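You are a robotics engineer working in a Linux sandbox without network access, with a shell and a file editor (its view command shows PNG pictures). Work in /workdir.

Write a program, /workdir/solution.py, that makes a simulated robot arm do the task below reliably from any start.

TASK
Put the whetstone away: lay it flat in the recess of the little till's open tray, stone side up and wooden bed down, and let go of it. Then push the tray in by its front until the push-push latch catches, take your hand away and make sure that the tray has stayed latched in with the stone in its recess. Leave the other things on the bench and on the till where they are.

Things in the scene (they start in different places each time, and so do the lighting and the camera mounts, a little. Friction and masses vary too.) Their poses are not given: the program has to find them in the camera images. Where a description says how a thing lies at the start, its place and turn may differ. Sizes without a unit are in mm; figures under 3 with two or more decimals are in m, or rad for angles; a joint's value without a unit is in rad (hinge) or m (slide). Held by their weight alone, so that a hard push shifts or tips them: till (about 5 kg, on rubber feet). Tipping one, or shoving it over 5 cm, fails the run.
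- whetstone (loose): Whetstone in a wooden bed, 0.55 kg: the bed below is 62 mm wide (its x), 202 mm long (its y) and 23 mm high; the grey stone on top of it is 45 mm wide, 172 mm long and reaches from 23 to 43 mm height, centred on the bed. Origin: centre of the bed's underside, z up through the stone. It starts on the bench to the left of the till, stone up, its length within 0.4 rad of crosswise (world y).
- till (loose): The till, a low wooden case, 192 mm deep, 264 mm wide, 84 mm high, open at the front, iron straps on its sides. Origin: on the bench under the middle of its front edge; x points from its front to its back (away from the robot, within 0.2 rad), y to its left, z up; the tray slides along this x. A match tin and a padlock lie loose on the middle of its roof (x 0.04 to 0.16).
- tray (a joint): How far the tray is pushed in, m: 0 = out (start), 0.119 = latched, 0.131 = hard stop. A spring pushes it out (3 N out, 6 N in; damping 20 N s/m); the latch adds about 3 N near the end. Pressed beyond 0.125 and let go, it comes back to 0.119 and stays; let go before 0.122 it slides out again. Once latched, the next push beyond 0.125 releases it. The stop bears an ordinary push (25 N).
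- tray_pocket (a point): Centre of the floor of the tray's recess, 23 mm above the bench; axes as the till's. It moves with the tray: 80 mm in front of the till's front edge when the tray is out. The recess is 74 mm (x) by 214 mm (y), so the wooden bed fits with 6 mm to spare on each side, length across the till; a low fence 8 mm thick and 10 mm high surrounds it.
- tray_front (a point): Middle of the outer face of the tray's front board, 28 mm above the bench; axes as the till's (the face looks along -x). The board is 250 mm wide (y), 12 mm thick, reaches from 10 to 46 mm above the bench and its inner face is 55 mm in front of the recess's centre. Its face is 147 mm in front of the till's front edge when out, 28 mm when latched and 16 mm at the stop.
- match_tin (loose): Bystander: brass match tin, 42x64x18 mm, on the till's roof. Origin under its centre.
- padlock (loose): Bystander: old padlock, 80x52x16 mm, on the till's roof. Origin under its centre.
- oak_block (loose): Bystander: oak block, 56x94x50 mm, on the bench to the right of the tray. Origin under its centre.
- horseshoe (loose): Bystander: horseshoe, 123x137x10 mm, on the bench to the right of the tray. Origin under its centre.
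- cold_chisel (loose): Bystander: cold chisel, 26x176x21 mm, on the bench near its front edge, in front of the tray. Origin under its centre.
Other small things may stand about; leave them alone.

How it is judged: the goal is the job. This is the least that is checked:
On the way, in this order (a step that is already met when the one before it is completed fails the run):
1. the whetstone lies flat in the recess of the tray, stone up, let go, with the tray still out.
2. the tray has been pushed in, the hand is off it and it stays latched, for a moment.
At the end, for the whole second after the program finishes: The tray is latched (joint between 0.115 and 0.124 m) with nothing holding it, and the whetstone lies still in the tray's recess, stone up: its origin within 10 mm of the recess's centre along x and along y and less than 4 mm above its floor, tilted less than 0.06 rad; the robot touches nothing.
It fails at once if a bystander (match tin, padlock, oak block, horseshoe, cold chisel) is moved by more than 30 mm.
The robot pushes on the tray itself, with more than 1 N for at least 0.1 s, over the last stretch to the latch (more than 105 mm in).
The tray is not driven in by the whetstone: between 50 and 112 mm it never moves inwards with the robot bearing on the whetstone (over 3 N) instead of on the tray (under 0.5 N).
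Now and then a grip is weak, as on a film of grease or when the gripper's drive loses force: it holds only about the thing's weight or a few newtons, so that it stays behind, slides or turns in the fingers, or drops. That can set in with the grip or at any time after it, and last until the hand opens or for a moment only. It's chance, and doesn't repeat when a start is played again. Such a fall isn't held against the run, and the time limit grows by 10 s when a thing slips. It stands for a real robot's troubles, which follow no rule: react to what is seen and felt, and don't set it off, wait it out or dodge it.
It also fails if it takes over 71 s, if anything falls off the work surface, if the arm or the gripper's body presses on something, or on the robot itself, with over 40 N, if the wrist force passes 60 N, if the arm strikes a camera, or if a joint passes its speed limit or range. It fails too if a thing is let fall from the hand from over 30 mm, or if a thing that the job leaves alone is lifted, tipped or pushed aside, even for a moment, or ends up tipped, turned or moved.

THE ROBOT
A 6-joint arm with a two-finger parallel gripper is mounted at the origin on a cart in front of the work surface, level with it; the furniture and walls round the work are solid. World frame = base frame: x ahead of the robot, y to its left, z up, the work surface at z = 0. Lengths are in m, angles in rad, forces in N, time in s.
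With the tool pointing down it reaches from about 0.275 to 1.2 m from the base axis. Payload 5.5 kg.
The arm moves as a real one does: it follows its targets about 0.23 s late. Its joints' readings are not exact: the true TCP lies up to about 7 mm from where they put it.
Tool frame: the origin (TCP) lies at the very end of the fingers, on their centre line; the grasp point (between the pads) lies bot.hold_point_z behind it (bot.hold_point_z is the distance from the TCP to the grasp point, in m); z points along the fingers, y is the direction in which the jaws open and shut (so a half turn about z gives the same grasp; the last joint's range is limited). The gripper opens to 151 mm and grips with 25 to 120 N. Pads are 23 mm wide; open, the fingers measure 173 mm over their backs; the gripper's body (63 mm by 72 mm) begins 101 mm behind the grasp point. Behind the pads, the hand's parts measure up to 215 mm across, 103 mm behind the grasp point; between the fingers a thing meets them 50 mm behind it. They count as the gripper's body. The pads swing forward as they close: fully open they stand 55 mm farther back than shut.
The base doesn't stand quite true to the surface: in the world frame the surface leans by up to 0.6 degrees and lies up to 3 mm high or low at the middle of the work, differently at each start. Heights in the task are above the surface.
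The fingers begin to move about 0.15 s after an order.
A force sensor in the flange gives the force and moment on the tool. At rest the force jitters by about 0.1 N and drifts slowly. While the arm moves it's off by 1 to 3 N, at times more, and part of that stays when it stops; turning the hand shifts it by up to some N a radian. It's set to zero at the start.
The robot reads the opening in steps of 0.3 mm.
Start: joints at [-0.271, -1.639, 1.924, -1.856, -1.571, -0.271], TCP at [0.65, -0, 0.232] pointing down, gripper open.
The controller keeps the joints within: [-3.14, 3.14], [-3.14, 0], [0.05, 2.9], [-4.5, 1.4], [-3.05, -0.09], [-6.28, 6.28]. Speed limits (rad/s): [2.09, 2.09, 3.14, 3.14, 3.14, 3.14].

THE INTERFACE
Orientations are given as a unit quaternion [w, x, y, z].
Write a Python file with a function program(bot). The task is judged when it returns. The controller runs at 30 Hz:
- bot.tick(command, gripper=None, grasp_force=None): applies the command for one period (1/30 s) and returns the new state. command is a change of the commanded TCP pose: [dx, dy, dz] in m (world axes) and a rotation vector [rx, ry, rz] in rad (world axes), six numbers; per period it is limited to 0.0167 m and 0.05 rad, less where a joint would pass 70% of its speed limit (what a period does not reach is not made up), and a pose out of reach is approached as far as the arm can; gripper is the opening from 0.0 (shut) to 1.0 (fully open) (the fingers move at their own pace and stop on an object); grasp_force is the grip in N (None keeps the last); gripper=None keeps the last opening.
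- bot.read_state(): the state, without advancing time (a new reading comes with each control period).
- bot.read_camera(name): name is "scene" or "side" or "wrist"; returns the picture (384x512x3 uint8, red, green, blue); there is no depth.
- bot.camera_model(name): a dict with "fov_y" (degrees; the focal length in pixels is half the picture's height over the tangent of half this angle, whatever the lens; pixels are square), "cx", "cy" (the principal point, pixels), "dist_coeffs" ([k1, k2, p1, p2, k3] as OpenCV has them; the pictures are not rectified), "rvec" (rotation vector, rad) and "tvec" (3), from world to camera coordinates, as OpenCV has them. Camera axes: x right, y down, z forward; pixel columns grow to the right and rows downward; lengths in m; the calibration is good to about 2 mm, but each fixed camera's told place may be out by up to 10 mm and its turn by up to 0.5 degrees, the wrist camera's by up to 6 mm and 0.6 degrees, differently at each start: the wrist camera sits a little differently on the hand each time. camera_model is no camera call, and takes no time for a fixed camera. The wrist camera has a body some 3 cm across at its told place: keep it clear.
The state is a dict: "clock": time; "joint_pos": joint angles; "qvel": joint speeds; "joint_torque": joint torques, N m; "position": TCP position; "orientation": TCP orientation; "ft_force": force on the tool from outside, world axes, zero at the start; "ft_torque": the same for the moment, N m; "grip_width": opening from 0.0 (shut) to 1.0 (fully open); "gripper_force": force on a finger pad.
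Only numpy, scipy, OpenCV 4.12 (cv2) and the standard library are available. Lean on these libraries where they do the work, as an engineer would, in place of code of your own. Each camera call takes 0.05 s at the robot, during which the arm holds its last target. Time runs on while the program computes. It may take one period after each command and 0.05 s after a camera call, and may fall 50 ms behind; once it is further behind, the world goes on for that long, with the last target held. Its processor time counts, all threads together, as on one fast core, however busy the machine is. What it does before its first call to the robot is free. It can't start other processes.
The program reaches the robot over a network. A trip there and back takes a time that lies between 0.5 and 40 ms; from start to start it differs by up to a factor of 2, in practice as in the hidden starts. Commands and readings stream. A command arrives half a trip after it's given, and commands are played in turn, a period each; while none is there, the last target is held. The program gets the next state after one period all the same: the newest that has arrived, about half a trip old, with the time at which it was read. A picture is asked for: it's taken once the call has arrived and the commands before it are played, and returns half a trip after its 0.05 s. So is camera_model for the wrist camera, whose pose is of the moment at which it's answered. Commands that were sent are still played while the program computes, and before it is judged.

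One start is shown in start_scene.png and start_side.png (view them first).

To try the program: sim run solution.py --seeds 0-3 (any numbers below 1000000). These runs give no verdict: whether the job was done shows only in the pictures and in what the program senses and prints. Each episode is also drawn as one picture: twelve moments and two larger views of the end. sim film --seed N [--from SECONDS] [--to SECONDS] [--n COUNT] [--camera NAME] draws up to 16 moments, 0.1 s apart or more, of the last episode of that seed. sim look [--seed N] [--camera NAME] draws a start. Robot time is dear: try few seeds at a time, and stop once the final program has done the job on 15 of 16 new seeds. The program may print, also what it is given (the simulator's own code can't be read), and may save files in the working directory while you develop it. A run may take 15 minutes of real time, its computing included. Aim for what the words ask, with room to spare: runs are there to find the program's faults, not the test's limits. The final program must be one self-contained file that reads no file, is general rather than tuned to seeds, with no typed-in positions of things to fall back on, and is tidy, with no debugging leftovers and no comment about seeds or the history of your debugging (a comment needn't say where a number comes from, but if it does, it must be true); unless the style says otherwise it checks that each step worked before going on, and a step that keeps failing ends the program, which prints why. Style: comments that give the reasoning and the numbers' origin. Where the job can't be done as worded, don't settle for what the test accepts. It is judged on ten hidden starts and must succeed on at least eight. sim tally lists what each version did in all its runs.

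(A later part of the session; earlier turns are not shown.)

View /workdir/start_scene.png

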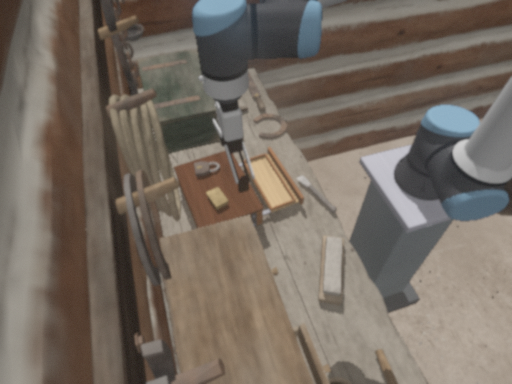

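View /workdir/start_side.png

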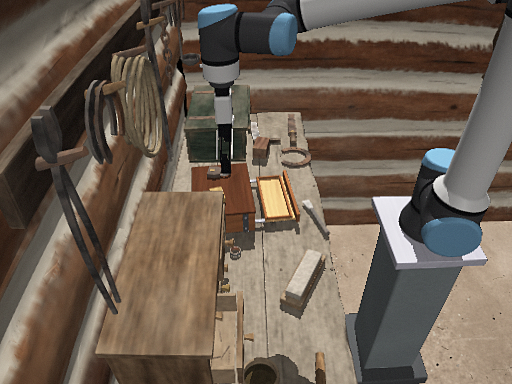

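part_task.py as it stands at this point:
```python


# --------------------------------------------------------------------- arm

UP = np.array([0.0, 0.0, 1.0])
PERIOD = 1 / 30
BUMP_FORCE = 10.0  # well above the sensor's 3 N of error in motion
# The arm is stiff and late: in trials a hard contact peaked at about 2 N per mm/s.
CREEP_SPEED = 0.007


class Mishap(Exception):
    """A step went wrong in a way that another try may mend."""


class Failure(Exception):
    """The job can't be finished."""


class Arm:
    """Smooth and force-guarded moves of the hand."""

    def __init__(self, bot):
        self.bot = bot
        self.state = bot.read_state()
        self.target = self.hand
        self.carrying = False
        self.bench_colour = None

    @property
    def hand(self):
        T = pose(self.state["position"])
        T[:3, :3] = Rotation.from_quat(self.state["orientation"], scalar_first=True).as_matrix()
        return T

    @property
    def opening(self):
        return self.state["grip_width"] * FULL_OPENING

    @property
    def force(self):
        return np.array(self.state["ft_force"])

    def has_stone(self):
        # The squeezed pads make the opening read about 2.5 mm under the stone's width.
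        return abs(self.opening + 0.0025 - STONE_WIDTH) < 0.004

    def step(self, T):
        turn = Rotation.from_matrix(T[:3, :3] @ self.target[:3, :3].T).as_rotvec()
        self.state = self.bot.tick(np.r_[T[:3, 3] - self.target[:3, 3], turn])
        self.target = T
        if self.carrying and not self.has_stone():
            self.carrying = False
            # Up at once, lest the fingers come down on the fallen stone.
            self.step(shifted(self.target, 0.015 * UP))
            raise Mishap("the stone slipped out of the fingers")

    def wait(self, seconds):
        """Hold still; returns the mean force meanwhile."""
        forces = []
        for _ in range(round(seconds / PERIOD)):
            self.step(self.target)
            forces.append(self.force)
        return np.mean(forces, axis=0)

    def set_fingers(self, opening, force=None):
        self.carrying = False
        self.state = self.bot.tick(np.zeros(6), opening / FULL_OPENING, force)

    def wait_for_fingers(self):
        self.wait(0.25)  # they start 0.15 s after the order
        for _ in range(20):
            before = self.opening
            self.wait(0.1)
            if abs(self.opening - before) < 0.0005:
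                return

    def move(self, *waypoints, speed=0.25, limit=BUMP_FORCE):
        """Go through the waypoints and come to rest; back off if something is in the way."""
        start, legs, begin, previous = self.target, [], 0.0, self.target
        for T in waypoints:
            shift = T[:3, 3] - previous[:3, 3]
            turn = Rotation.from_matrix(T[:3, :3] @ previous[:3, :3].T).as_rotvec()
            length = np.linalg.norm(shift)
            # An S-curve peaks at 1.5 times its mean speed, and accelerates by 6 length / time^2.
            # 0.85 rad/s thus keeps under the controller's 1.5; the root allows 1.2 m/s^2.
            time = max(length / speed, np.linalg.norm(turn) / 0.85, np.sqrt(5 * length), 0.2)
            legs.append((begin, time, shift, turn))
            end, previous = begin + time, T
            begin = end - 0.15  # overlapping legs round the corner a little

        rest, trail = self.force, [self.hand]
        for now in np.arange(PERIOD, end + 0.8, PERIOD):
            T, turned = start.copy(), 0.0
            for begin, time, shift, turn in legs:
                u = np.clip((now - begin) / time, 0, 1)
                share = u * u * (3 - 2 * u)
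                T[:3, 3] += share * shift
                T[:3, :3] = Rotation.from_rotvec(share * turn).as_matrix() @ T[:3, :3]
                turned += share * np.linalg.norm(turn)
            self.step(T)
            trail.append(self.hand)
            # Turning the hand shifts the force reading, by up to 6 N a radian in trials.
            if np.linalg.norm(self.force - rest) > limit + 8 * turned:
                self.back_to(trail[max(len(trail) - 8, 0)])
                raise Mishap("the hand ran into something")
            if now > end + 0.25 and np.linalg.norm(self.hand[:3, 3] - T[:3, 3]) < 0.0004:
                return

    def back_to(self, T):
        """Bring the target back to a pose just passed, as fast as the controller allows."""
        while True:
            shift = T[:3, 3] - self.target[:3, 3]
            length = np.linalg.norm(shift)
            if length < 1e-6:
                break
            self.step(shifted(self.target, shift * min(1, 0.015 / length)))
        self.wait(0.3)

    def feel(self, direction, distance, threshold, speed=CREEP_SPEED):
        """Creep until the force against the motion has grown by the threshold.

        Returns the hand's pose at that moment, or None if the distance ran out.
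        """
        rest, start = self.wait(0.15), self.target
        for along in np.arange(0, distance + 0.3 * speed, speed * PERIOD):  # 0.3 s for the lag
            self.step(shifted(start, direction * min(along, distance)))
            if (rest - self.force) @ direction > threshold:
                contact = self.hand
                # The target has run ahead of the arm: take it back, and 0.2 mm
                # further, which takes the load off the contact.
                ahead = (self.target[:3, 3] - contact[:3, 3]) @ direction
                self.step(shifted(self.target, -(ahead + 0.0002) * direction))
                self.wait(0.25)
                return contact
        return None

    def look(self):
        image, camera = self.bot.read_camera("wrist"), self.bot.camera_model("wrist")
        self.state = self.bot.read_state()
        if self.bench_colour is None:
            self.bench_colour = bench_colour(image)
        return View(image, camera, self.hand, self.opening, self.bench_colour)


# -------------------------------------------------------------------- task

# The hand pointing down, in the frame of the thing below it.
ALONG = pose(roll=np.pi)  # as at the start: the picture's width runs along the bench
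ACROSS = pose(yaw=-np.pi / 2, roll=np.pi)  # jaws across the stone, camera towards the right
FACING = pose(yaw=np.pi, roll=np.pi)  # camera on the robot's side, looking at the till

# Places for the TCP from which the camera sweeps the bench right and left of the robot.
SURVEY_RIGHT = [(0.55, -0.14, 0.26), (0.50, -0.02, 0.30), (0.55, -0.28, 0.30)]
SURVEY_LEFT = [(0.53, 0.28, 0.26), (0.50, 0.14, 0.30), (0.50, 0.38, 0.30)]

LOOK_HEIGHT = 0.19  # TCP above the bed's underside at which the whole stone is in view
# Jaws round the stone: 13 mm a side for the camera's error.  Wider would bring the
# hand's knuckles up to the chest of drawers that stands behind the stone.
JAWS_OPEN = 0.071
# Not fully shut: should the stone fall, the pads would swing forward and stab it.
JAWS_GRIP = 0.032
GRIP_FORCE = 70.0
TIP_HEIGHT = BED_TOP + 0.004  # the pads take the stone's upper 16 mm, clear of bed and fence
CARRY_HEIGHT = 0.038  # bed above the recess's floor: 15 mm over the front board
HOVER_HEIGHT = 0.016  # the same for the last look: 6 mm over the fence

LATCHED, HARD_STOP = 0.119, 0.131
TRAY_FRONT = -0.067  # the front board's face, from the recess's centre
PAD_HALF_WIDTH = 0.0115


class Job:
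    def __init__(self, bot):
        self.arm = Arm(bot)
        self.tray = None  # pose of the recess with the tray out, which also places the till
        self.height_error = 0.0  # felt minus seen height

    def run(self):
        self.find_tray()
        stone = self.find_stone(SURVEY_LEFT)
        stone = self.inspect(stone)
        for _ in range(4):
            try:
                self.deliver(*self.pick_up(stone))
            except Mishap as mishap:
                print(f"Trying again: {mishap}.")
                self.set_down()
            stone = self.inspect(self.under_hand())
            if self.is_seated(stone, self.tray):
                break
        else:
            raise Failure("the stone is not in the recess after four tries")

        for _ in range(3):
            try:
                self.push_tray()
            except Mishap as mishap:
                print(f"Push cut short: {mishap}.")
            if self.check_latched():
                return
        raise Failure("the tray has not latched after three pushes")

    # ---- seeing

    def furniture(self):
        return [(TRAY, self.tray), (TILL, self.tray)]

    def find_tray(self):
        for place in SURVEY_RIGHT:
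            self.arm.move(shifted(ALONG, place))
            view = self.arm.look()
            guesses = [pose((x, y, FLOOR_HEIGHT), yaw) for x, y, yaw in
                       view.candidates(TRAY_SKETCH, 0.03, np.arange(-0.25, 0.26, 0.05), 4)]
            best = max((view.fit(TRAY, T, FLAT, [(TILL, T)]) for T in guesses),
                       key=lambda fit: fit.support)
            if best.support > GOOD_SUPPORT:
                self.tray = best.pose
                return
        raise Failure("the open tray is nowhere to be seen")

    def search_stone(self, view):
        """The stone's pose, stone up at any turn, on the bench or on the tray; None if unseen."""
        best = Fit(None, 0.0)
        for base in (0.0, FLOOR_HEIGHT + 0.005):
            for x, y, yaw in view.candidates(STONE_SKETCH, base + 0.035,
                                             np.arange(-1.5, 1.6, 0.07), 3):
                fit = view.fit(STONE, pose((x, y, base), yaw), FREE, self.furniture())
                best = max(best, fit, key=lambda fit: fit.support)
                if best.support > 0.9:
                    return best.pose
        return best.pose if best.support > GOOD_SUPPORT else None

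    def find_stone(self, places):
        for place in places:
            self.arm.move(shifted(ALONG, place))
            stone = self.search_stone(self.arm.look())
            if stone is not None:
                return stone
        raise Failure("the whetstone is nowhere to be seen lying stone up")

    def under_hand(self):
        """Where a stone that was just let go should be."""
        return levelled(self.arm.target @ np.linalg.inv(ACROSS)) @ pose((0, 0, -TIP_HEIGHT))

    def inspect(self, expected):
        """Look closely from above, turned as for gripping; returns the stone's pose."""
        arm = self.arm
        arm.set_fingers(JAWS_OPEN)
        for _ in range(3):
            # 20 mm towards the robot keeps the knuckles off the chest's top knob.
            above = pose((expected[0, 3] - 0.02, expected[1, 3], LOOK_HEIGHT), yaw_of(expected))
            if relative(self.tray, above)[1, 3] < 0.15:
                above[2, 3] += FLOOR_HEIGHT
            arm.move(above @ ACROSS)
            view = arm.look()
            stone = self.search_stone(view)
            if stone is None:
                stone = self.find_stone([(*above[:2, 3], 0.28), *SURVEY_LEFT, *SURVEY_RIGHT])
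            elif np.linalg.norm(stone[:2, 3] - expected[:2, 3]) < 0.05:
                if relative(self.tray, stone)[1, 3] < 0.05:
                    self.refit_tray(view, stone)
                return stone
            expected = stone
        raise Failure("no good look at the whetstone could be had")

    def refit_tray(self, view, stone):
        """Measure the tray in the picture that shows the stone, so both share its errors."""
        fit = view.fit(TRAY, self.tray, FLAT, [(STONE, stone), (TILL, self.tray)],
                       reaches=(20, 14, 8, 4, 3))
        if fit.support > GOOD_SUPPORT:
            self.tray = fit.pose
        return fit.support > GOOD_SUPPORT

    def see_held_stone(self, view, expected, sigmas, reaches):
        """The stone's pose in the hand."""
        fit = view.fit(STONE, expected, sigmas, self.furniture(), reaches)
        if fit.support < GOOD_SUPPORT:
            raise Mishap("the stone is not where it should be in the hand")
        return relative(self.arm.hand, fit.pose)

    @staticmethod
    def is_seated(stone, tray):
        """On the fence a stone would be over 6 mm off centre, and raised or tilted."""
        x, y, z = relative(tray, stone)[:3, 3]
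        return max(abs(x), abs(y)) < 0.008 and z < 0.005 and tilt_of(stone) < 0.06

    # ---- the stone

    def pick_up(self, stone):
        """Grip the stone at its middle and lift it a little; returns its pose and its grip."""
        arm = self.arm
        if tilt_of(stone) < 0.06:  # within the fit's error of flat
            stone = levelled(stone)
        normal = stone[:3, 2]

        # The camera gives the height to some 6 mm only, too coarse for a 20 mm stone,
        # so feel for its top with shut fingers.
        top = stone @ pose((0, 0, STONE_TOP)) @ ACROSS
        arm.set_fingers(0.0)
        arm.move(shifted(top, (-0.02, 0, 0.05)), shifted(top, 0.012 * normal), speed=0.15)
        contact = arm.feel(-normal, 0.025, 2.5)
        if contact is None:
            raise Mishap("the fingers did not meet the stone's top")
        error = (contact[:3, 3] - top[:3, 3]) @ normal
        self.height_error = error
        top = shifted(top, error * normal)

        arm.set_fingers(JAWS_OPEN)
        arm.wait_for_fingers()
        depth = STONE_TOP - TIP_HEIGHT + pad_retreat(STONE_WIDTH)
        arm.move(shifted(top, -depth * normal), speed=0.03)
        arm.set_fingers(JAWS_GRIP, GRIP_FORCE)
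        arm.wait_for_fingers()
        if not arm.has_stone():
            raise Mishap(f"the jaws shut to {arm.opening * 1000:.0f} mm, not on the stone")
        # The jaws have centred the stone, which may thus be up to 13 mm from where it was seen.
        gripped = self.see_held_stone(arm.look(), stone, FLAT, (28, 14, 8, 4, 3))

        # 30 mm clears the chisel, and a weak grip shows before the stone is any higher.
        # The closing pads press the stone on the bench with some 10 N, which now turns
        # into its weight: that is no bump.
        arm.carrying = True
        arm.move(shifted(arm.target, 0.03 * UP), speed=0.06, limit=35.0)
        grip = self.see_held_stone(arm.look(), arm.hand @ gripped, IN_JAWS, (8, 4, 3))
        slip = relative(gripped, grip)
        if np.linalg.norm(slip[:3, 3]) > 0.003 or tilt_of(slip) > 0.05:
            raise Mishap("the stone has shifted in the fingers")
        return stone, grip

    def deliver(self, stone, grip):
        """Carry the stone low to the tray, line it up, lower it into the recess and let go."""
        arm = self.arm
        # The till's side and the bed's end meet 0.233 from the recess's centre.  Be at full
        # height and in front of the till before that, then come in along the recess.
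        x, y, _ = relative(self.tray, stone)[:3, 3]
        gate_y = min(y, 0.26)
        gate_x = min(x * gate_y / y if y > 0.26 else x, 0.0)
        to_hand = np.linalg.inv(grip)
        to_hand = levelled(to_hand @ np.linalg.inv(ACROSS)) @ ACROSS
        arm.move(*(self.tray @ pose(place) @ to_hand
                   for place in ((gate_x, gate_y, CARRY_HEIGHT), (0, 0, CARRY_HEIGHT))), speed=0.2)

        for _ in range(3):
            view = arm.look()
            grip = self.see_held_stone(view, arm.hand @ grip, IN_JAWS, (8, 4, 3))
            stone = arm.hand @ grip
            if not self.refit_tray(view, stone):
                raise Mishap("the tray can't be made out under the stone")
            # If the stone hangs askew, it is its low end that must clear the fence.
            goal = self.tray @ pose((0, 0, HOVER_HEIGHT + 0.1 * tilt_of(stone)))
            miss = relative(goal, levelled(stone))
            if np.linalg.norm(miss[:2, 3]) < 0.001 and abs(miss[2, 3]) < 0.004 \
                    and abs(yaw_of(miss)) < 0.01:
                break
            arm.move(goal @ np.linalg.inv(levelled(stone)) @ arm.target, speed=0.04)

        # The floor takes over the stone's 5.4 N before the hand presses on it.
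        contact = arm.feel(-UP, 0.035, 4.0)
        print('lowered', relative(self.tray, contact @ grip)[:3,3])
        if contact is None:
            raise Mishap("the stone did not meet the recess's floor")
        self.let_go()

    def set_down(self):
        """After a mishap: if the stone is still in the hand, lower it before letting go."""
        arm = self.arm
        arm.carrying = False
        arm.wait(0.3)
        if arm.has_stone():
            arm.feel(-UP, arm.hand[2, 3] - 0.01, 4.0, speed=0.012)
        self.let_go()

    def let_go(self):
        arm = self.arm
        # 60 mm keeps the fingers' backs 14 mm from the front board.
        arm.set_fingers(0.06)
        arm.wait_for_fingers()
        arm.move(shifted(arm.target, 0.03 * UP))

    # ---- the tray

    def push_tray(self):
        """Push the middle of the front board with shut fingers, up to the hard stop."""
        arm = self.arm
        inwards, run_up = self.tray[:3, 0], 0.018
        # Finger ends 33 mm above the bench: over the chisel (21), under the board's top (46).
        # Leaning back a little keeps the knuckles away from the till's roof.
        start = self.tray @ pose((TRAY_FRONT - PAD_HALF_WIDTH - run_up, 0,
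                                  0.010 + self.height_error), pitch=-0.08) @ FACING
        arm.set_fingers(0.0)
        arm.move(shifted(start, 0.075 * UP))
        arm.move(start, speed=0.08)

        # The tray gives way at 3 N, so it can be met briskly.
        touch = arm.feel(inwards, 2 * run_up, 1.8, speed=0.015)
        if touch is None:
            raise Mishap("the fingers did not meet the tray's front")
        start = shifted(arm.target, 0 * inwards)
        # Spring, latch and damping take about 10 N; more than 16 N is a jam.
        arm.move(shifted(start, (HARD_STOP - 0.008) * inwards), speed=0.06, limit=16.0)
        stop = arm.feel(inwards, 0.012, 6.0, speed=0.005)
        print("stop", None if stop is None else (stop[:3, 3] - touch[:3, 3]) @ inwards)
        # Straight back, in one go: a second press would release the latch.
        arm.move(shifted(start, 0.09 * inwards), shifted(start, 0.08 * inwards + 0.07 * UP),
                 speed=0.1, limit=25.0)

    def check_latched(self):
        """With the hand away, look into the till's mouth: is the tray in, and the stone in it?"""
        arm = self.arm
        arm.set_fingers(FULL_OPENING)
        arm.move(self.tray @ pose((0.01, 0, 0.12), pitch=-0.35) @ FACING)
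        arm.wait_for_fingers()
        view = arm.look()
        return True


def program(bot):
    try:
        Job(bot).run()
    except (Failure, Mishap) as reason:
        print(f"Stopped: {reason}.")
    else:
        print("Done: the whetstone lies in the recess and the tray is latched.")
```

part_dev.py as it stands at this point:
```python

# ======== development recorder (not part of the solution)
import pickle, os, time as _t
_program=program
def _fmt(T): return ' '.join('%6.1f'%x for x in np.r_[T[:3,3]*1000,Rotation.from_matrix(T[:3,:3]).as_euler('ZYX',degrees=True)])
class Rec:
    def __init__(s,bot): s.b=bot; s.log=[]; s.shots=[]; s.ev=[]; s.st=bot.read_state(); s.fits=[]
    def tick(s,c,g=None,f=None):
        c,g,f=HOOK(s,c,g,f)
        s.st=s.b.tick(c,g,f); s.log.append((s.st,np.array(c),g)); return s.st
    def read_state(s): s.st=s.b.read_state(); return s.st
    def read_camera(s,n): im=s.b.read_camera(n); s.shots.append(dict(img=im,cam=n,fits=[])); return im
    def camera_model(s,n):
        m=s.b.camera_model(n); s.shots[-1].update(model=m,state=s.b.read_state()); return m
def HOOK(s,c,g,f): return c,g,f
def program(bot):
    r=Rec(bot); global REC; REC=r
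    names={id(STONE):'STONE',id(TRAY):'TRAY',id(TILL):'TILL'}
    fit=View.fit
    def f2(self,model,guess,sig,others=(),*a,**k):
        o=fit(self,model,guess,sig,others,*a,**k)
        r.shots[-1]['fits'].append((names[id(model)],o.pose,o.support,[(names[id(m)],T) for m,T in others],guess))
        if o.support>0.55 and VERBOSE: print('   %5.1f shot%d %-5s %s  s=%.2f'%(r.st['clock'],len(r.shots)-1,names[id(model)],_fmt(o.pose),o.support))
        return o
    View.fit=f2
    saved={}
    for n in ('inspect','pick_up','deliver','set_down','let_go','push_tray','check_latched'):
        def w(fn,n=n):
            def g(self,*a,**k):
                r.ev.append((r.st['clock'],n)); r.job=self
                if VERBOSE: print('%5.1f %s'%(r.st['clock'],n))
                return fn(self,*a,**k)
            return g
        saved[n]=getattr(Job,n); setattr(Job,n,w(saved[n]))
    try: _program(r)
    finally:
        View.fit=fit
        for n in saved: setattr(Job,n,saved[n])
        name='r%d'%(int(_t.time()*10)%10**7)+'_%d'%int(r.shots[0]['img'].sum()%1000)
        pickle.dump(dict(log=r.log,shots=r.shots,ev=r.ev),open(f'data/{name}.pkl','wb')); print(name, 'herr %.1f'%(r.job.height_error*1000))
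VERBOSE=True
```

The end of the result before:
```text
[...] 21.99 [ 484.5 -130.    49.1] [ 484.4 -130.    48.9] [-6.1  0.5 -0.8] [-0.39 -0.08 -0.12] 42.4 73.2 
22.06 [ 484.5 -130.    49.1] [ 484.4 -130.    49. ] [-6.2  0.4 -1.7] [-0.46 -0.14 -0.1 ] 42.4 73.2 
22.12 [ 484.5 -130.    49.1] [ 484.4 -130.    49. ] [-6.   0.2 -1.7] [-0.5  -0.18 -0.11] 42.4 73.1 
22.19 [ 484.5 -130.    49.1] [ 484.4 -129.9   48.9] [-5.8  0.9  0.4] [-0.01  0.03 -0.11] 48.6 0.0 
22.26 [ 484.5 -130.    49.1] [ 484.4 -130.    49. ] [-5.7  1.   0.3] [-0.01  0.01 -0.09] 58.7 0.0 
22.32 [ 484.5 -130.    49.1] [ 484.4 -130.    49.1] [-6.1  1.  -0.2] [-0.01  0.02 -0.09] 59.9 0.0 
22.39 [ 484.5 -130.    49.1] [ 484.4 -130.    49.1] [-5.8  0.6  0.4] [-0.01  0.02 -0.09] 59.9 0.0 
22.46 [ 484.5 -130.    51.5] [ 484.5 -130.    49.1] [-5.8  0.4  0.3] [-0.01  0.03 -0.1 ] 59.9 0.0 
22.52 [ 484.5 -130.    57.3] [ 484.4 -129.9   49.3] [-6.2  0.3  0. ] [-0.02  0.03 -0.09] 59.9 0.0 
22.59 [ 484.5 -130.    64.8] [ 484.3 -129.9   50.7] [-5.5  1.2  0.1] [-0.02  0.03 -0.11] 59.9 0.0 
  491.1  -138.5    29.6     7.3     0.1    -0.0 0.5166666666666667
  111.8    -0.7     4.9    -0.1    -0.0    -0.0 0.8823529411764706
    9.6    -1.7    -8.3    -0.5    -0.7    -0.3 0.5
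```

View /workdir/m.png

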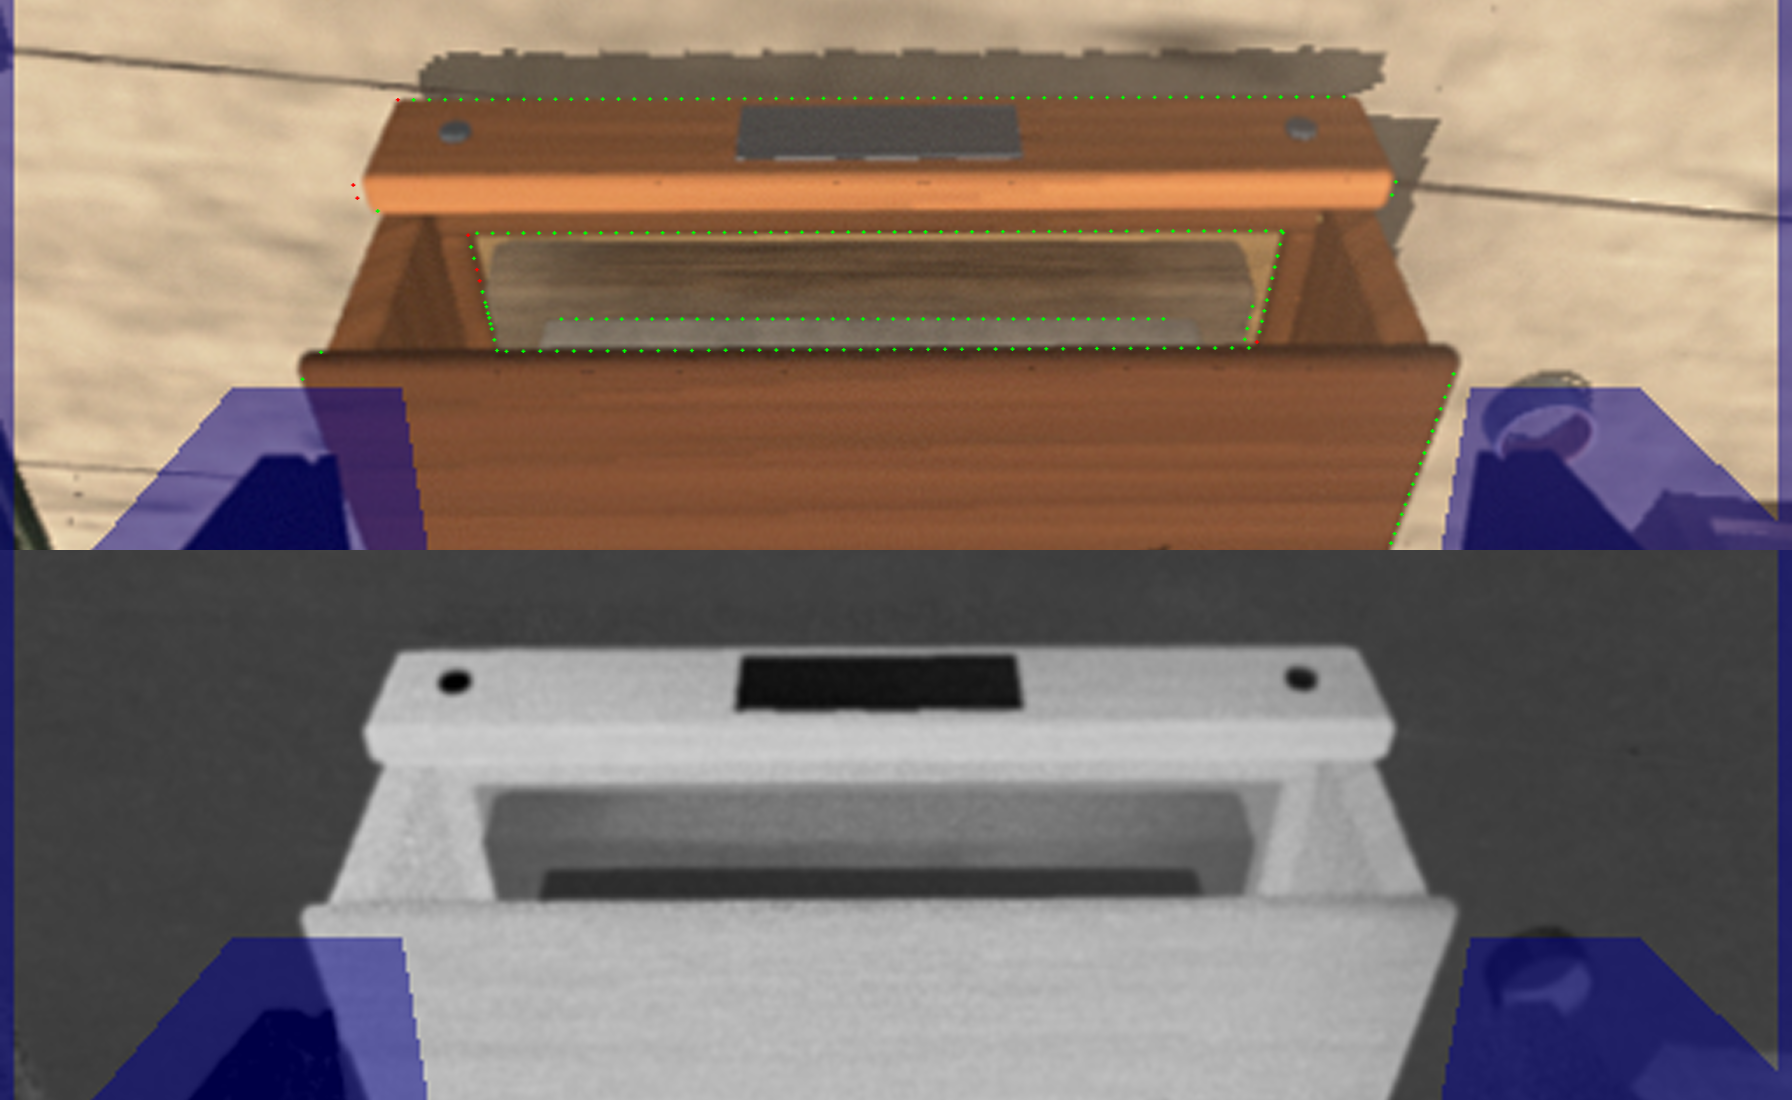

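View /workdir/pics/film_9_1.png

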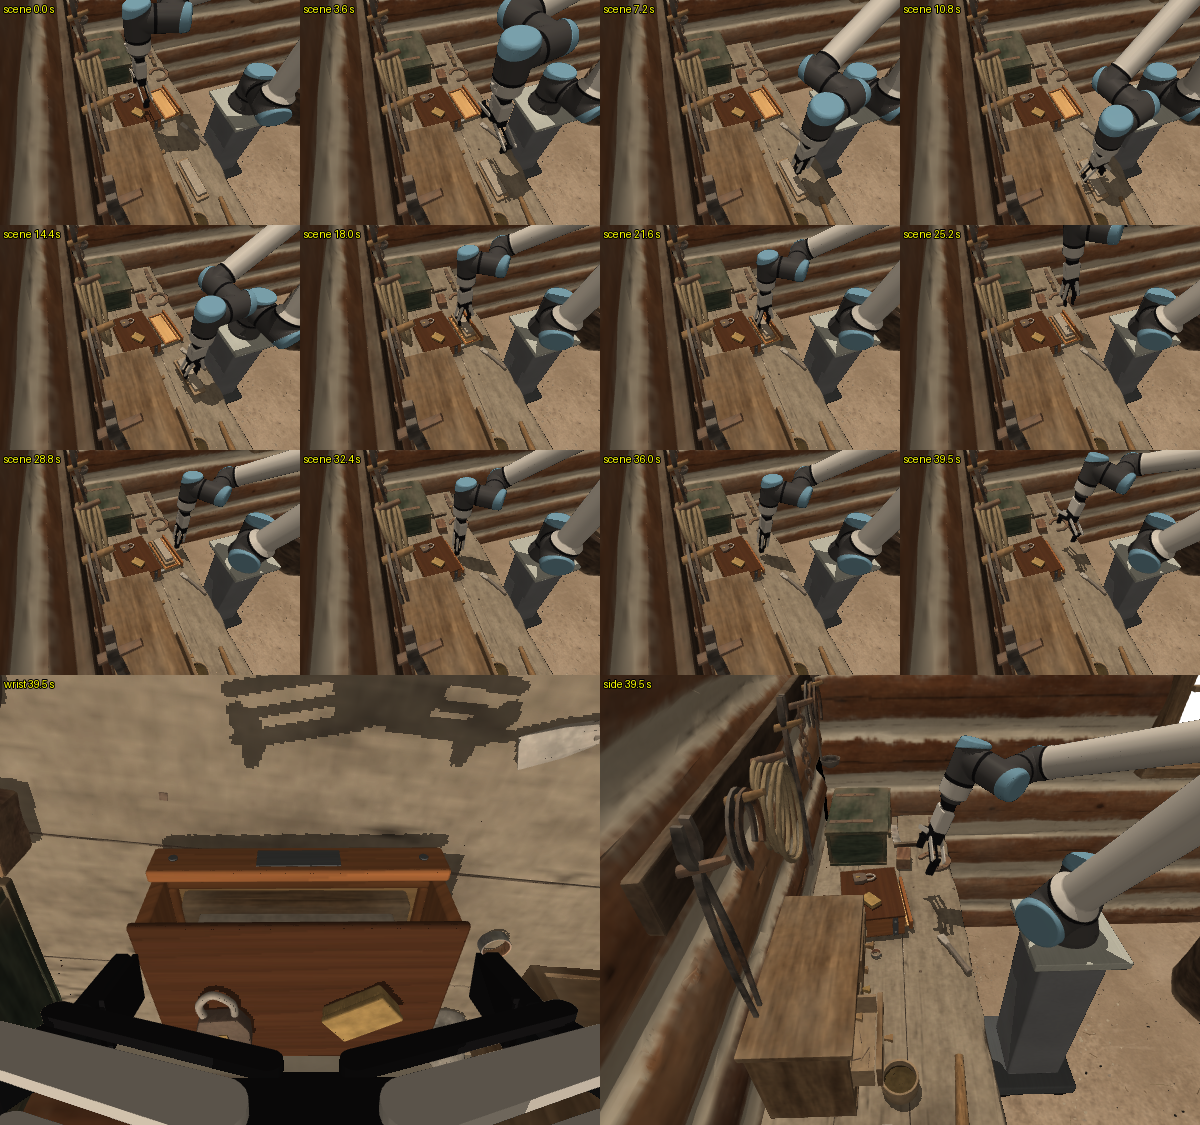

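```bash
cd /workdir; python3 - <<'E'
s=open('part_task.py').read()
def rep(a,b):
    global s
    assert s.count(a)==1,a
    s=s.replace(a,b)
def between(a,b,new):
    global s
    i=s.index(a);j=s.index(b,i);s=s[:i]+new+s[j:]
between("        start = shifted(arm.target, 0 * inwards)","def program",'''        # Spring, latch and damping take up to 13 N; much more than that is a jam.
        # Go on past the latch's click, whose jump in force could be taken for the stop.
        arm.move(shifted(arm.target, (HARD_STOP - 0.004) * inwards), speed=0.06, limit=20.0)
        stop = arm.feel(inwards, 0.025, 5.0, speed=0.005)
        print("stop", None if stop is None else (stop[:3, 3] - touch[:3, 3]) @ inwards)

    def withdraw(self):
        """Straight back and up, in one go: a second press would release the latch."""
        back = shifted(self.arm.target, -0.035 * self.tray[:3, 0])
        self.arm.move(back, shifted(back, 0.07 * UP), speed=0.1, limit=30.0)

    def check_latched(self):
        """With the hand away, look into the till's mouth: is the tray in, and the stone in it?"""
        arm = self.arm
        arm.set_fingers(FULL_OPENING)
        arm.move(self.tray @ pose((0, 0, 0.12), pitch=-0.35) @ FACING)
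        arm.wait_for_fingers()
        view = arm.look()
        latched = self.tray @ pose((LATCHED, 0, 0))
        tray = view.fit(TRAY, latched, FLAT, [(TILL, self.tray), (STONE, latched)], (20, 14, 8, 4, 3))
        print('latch', relative(self.tray, tray.pose)[:3, 3], tray.support)
        # A tray that has not caught is all the way out again by now.
        if tray.support < GOOD_SUPPORT or np.linalg.norm(relative(latched, tray.pose)[:3, 3]) > 0.02:
            return False
        stone = view.fit(STONE, tray.pose, ON_FLOOR, [(TILL, self.tray), (TRAY, tray.pose)])
        print('inside', relative(tray.pose, stone.pose)[:3, 3], stone.support)
        # Only one long edge of the stone shows under the roof, for half the usual support.
        if stone.support < GOOD_SUPPORT / 2 or not self.is_seated(stone.pose, tray.pose):
            raise Failure("the tray is latched, but the stone can't be seen in its recess")
        return True


''')
rep('''                print(f"Push cut short: {mishap}.")
''','''                print(f"Push cut short: {mishap}.")
            self.withdraw()
''')
open('part_task.py','w').write(s)
s=open('part_vision.py').read()
rep("FREE = (","ON_FLOOR = (0.01, 0.01, 0.0001, 0.001, 0.001, 0.03)\nFREE = (")
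open('part_vision.py','w').write(s)
E
cat part_vision.py part_task.py part_dev.py > dev.py; sim run dev.py --seeds 4-5 | tee out.txt;  sim run dev.py --seeds 0 | tee -a out.txt; sim run dev.py --seeds 32 | tee -a out.txt
```

```text
seed 4: ran (37.68 s, 0.66 s of it while the program computed)
  peaks (forces smoothed over 0.04 s; joint_speed as a share of its limit): {'wrist_N': 21.69, 'joint_speed': 0.41}
  printed:
         1.5 shot0 TRAY   540.4 -178.6   26.1   -8.6    0.0   -0.0  s=1.00
         3.9 shot1 STONE  561.4  322.8   -6.9   -3.3   -0.0    1.4  s=1.00
      3.9 inspect
         6.3 shot2 STONE  563.5  323.3   -4.0   -3.4   -0.4    0.3  s=1.00
      6.3 pick_up
        11.4 shot3 STONE  563.7  321.6   -3.3   -3.0   -0.0    0.0  s=1.00
        12.7 shot4 STONE  562.7  321.5   26.4   -3.1    0.0    0.5  s=1.00
     12.7 deliver
        15.9 shot5 STONE  540.1 -178.1   63.6   -8.5   -0.0   -0.0  s=1.00
        15.9 shot5 TRAY   539.1 -179.1   24.3   -8.6    0.0   -0.0  s=0.99
        17.3 shot6 STONE  538.9 -179.1   40.1   -8.6    0.1   -0.3  s=1.00
        17.3 shot6 TRAY   539.0 -179.3   25.4   -8.6    0.0   -0.0  s=1.00
    lowered [ 5.93059369e-05  7.52948239e-05 -4.09162685e-03]
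     20.7 let_go
     22.0 inspect
        23.3 shot7 STONE  541.9 -178.2   18.1   -8.7   -0.8    1.2  s=1.00
        23.3 shot7 TRAY   540.4 -178.6   26.5   -8.6    0.1    0.0  s=0.98
     23.3 push_tray
    stop 0.13151170681133428
     35.0 check_latched
        36.3 shot8 TRAY   656.1 -197.3   31.0   -8.0    0.0    0.0  s=0.89
    latch [ 0.11728148 -0.00130071  0.00466679] 0.8888888888888888
    inside [ 5.98706225e-04 -3.55835577e-03  1.21819896e-06] 0.4878048780487805
    Done: the whetstone lies in the recess and the tray is latched.
    r2240638_977 herr 10.0
seed 5: ran (46.01 s, 1.61 s of it while the program computed)
  peaks (forces smoothed over 0.04 s; joint_speed as a share of its limit): {'wrist_N': 22.0, 'joint_speed': 0.41}
  printed:
         1.5 shot0 TRAY   588.4 -126.0   23.1   -1.7    0.0    0.0  s=0.99
         3.9 shot1 STONE  491.1  308.0   -4.9   -5.4    2.4    1.8  s=0.87
         3.9 shot1 STONE  491.1  308.0   -4.9   -5.4    2.4    1.8  s=0.87
      3.9 inspect
         6.6 shot2 STONE  488.0  306.9   -2.6   -5.6   -0.5    0.5  s=1.00
      6.6 pick_up
        11.8 shot3 STONE  486.8  305.9   -2.1   -5.4   -0.0    0.0  s=1.00
        13.2 shot4 STONE  485.5  305.8   27.4   -5.5    0.1    0.9  s=1.00
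     13.2 deliver
        16.1 shot5 STONE  587.2 -125.3   68.8   -1.8    0.1   -0.4  s=0.58
    Trying again: the stone is not where it should be in the hand.
     16.1 set_down
     19.8 let_go
     21.0 inspect
        22.4 shot6 STONE  589.4 -122.5   24.8   -2.0   -5.5    2.5  s=0.78
        22.4 shot6 STONE  590.4 -138.2   30.1   -2.1   -8.1    7.9  s=0.64
        22.4 shot6 STONE  582.3 -124.1   18.3   -1.5    5.5    1.7  s=0.97
        22.4 shot6 TRAY   581.8 -126.1   22.3   -1.7    0.0    0.0  s=0.91
     22.4 pick_up
    Trying again: the hand ran into something.
     24.4 set_down
     24.8 let_go
     26.3 inspect
        27.6 shot7 STONE  592.4 -124.1   17.2   -2.2  -10.7    2.8  s=1.00
        27.6 shot7 TRAY   581.9 -126.5   22.6   -1.8    0.1    0.1  s=0.99
     27.6 pick_up
    Trying again: the hand ran into something.
     29.5 set_down
     29.8 let_go
     31.3 inspect
        32.7 shot8 STONE  591.8 -124.6   18.9   -2.0  -10.5    1.7  s=1.00
        32.7 shot8 TRAY   581.7 -126.6   22.8   -1.8    0.1    0.1  s=0.99
     32.7 pick_up
        37.3 shot9 STONE  589.8 -124.8   23.9   -2.0  -10.5    1.7  s=0.95
        38.6 shot10 STONE  589.3 -124.5   46.9   -2.0  -10.4   -0.5  s=1.00
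    Trying again: the stone has shifted in the fingers.
     38.6 set_down
     41.7 let_go
     42.9 inspect
        44.3 shot11 STONE  573.9 -109.7    3.3   -1.0   17.1    3.0  s=0.69
        44.3 shot11 STONE  579.2 -139.4   19.1   -1.8    4.5    2.4  s=0.66
        44.3 shot11 STONE  579.6 -123.7   18.0   -1.9    4.8    1.8  s=0.97
        44.3 shot11 TRAY   581.9 -126.3   23.1   -1.7    0.1    0.1  s=0.99
    Stopped: the stone is not in the recess after four tries.
    r2240774_441 herr 12.1
seed 4 drawn, picture: /workdir/pics/film_11_4.png
seed 5 drawn, picture: /workdir/pics/film_11_5.png
2 run
seed 0: ran (38.88 s, 0.85 s of it while the program computed)
  peaks (forces smoothed over 0.04 s; joint_speed as a share of its limit): {'wrist_N': 21.56, 'joint_speed': 0.38}
  printed:
         1.5 shot0 TRAY   552.0 -128.9   32.6    1.7    0.0    0.0  s=0.99
         3.9 shot1 STONE  565.6  256.2    2.0    5.8   -0.6    1.5  s=1.00
      3.9 inspect
         6.2 shot2 STONE  570.6  259.7    5.6    5.6   -1.2    0.1  s=1.00
      6.2 pick_up
        12.3 shot3 STONE  570.0  258.7    6.5    5.9   -0.0   -0.0  s=0.99
        13.6 shot4 STONE  568.9  258.5   35.1    5.9   -0.0   -0.2  s=0.99
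     13.6 deliver
        16.4 shot5 STONE  551.5 -128.9   68.8    1.8   -0.2   -0.8  s=1.00
        16.4 shot5 TRAY   553.3 -125.5   30.6    1.6    0.0    0.0  s=0.98
        17.8 shot6 STONE  553.4 -125.5   48.0    1.5   -0.2   -0.7  s=1.00
        17.8 shot6 TRAY   553.0 -125.6   30.8    1.6    0.0    0.0  s=1.00
    lowered [ 5.72488094e-04 -4.04621245e-06 -4.84197849e-03]
     21.7 let_go
     23.0 inspect
        24.4 shot7 STONE  558.3 -124.4   25.2    1.0   -2.8    1.8  s=1.00
        24.4 shot7 TRAY   555.1 -125.2   32.3    1.6    0.0    0.0  s=1.00
     24.4 push_tray
    stop 0.13146641379082893
     36.1 check_latched
        37.5 shot8 TRAY   671.1 -124.7   40.3    1.9    0.0    0.0  s=0.79
    latch [ 0.116029   -0.00278644  0.00804272] 0.7925120772946861
    inside [8.80539061e-04 1.00861802e-03 5.79487429e-06] 0.5
    Done: the whetstone lies in the recess and the tray is latched.
    r2241394_321 herr 2.4
seed 0 drawn, picture: /workdir/pics/film_12_0.png
1 run
seed 32: ran (39.07 s, 0.68 s of it while the program computed)
  peaks (forces smoothed over 0.04 s; joint_speed as a share of its limit): {'wrist_N': 22.25, 'joint_speed': 0.42}
  printed:
         1.5 shot0 TRAY   464.3 -191.7   31.5   -4.6    0.0    0.0  s=1.00
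         3.9 shot1 STONE  448.5  314.0   -0.5   -8.1    0.6    1.9  s=0.99
      3.9 inspect
         6.4 shot2 STONE  452.8  311.1    1.5   -8.2   -1.1   -0.1  s=1.00
      6.4 pick_up
        12.5 shot3 STONE  454.1  310.3    2.4   -8.2   -0.0    0.0  s=0.98
        13.9 shot4 STONE  453.1  310.1   31.5   -8.3   -0.0    0.2  s=0.98
     13.9 deliver
        17.1 shot5 STONE  464.2 -191.0   69.5   -4.6   -0.1    0.3  s=0.99
        17.1 shot5 TRAY   462.8 -196.1   29.4   -4.4    0.0    0.0  s=1.00
        18.5 shot6 STONE  462.6 -196.0   46.3   -4.6   -0.1    0.5  s=1.00
        18.5 shot6 TRAY   462.8 -195.9   30.2   -4.4    0.0    0.0  s=1.00
    lowered [-5.16075475e-05 -2.00274093e-04 -2.94521156e-03]
     22.0 let_go
     23.2 inspect
        24.7 shot7 STONE  465.5 -196.0   21.6   -4.5   -1.3    1.9  s=1.00
        24.7 shot7 TRAY   464.0 -196.1   30.6   -4.4    0.0   -0.0  s=1.00
     24.7 push_tray
    stop 0.13187385741042945
     36.3 check_latched
        37.7 shot8 TRAY   574.7 -205.6   38.1   -4.0    0.0   -0.0  s=0.85
    latch [ 0.11108911 -0.00109186  0.00755434] 0.8527950310559007
    inside [ 1.17841712e-04 -5.99297273e-03 -2.42526655e-06] 0.4878048780487805
    Done: the whetstone lies in the recess and the tray is latched.
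    r2241978_474 herr 2.8
seed 32 drawn, picture: /workdir/pics/film_13_32.png
1 run
```

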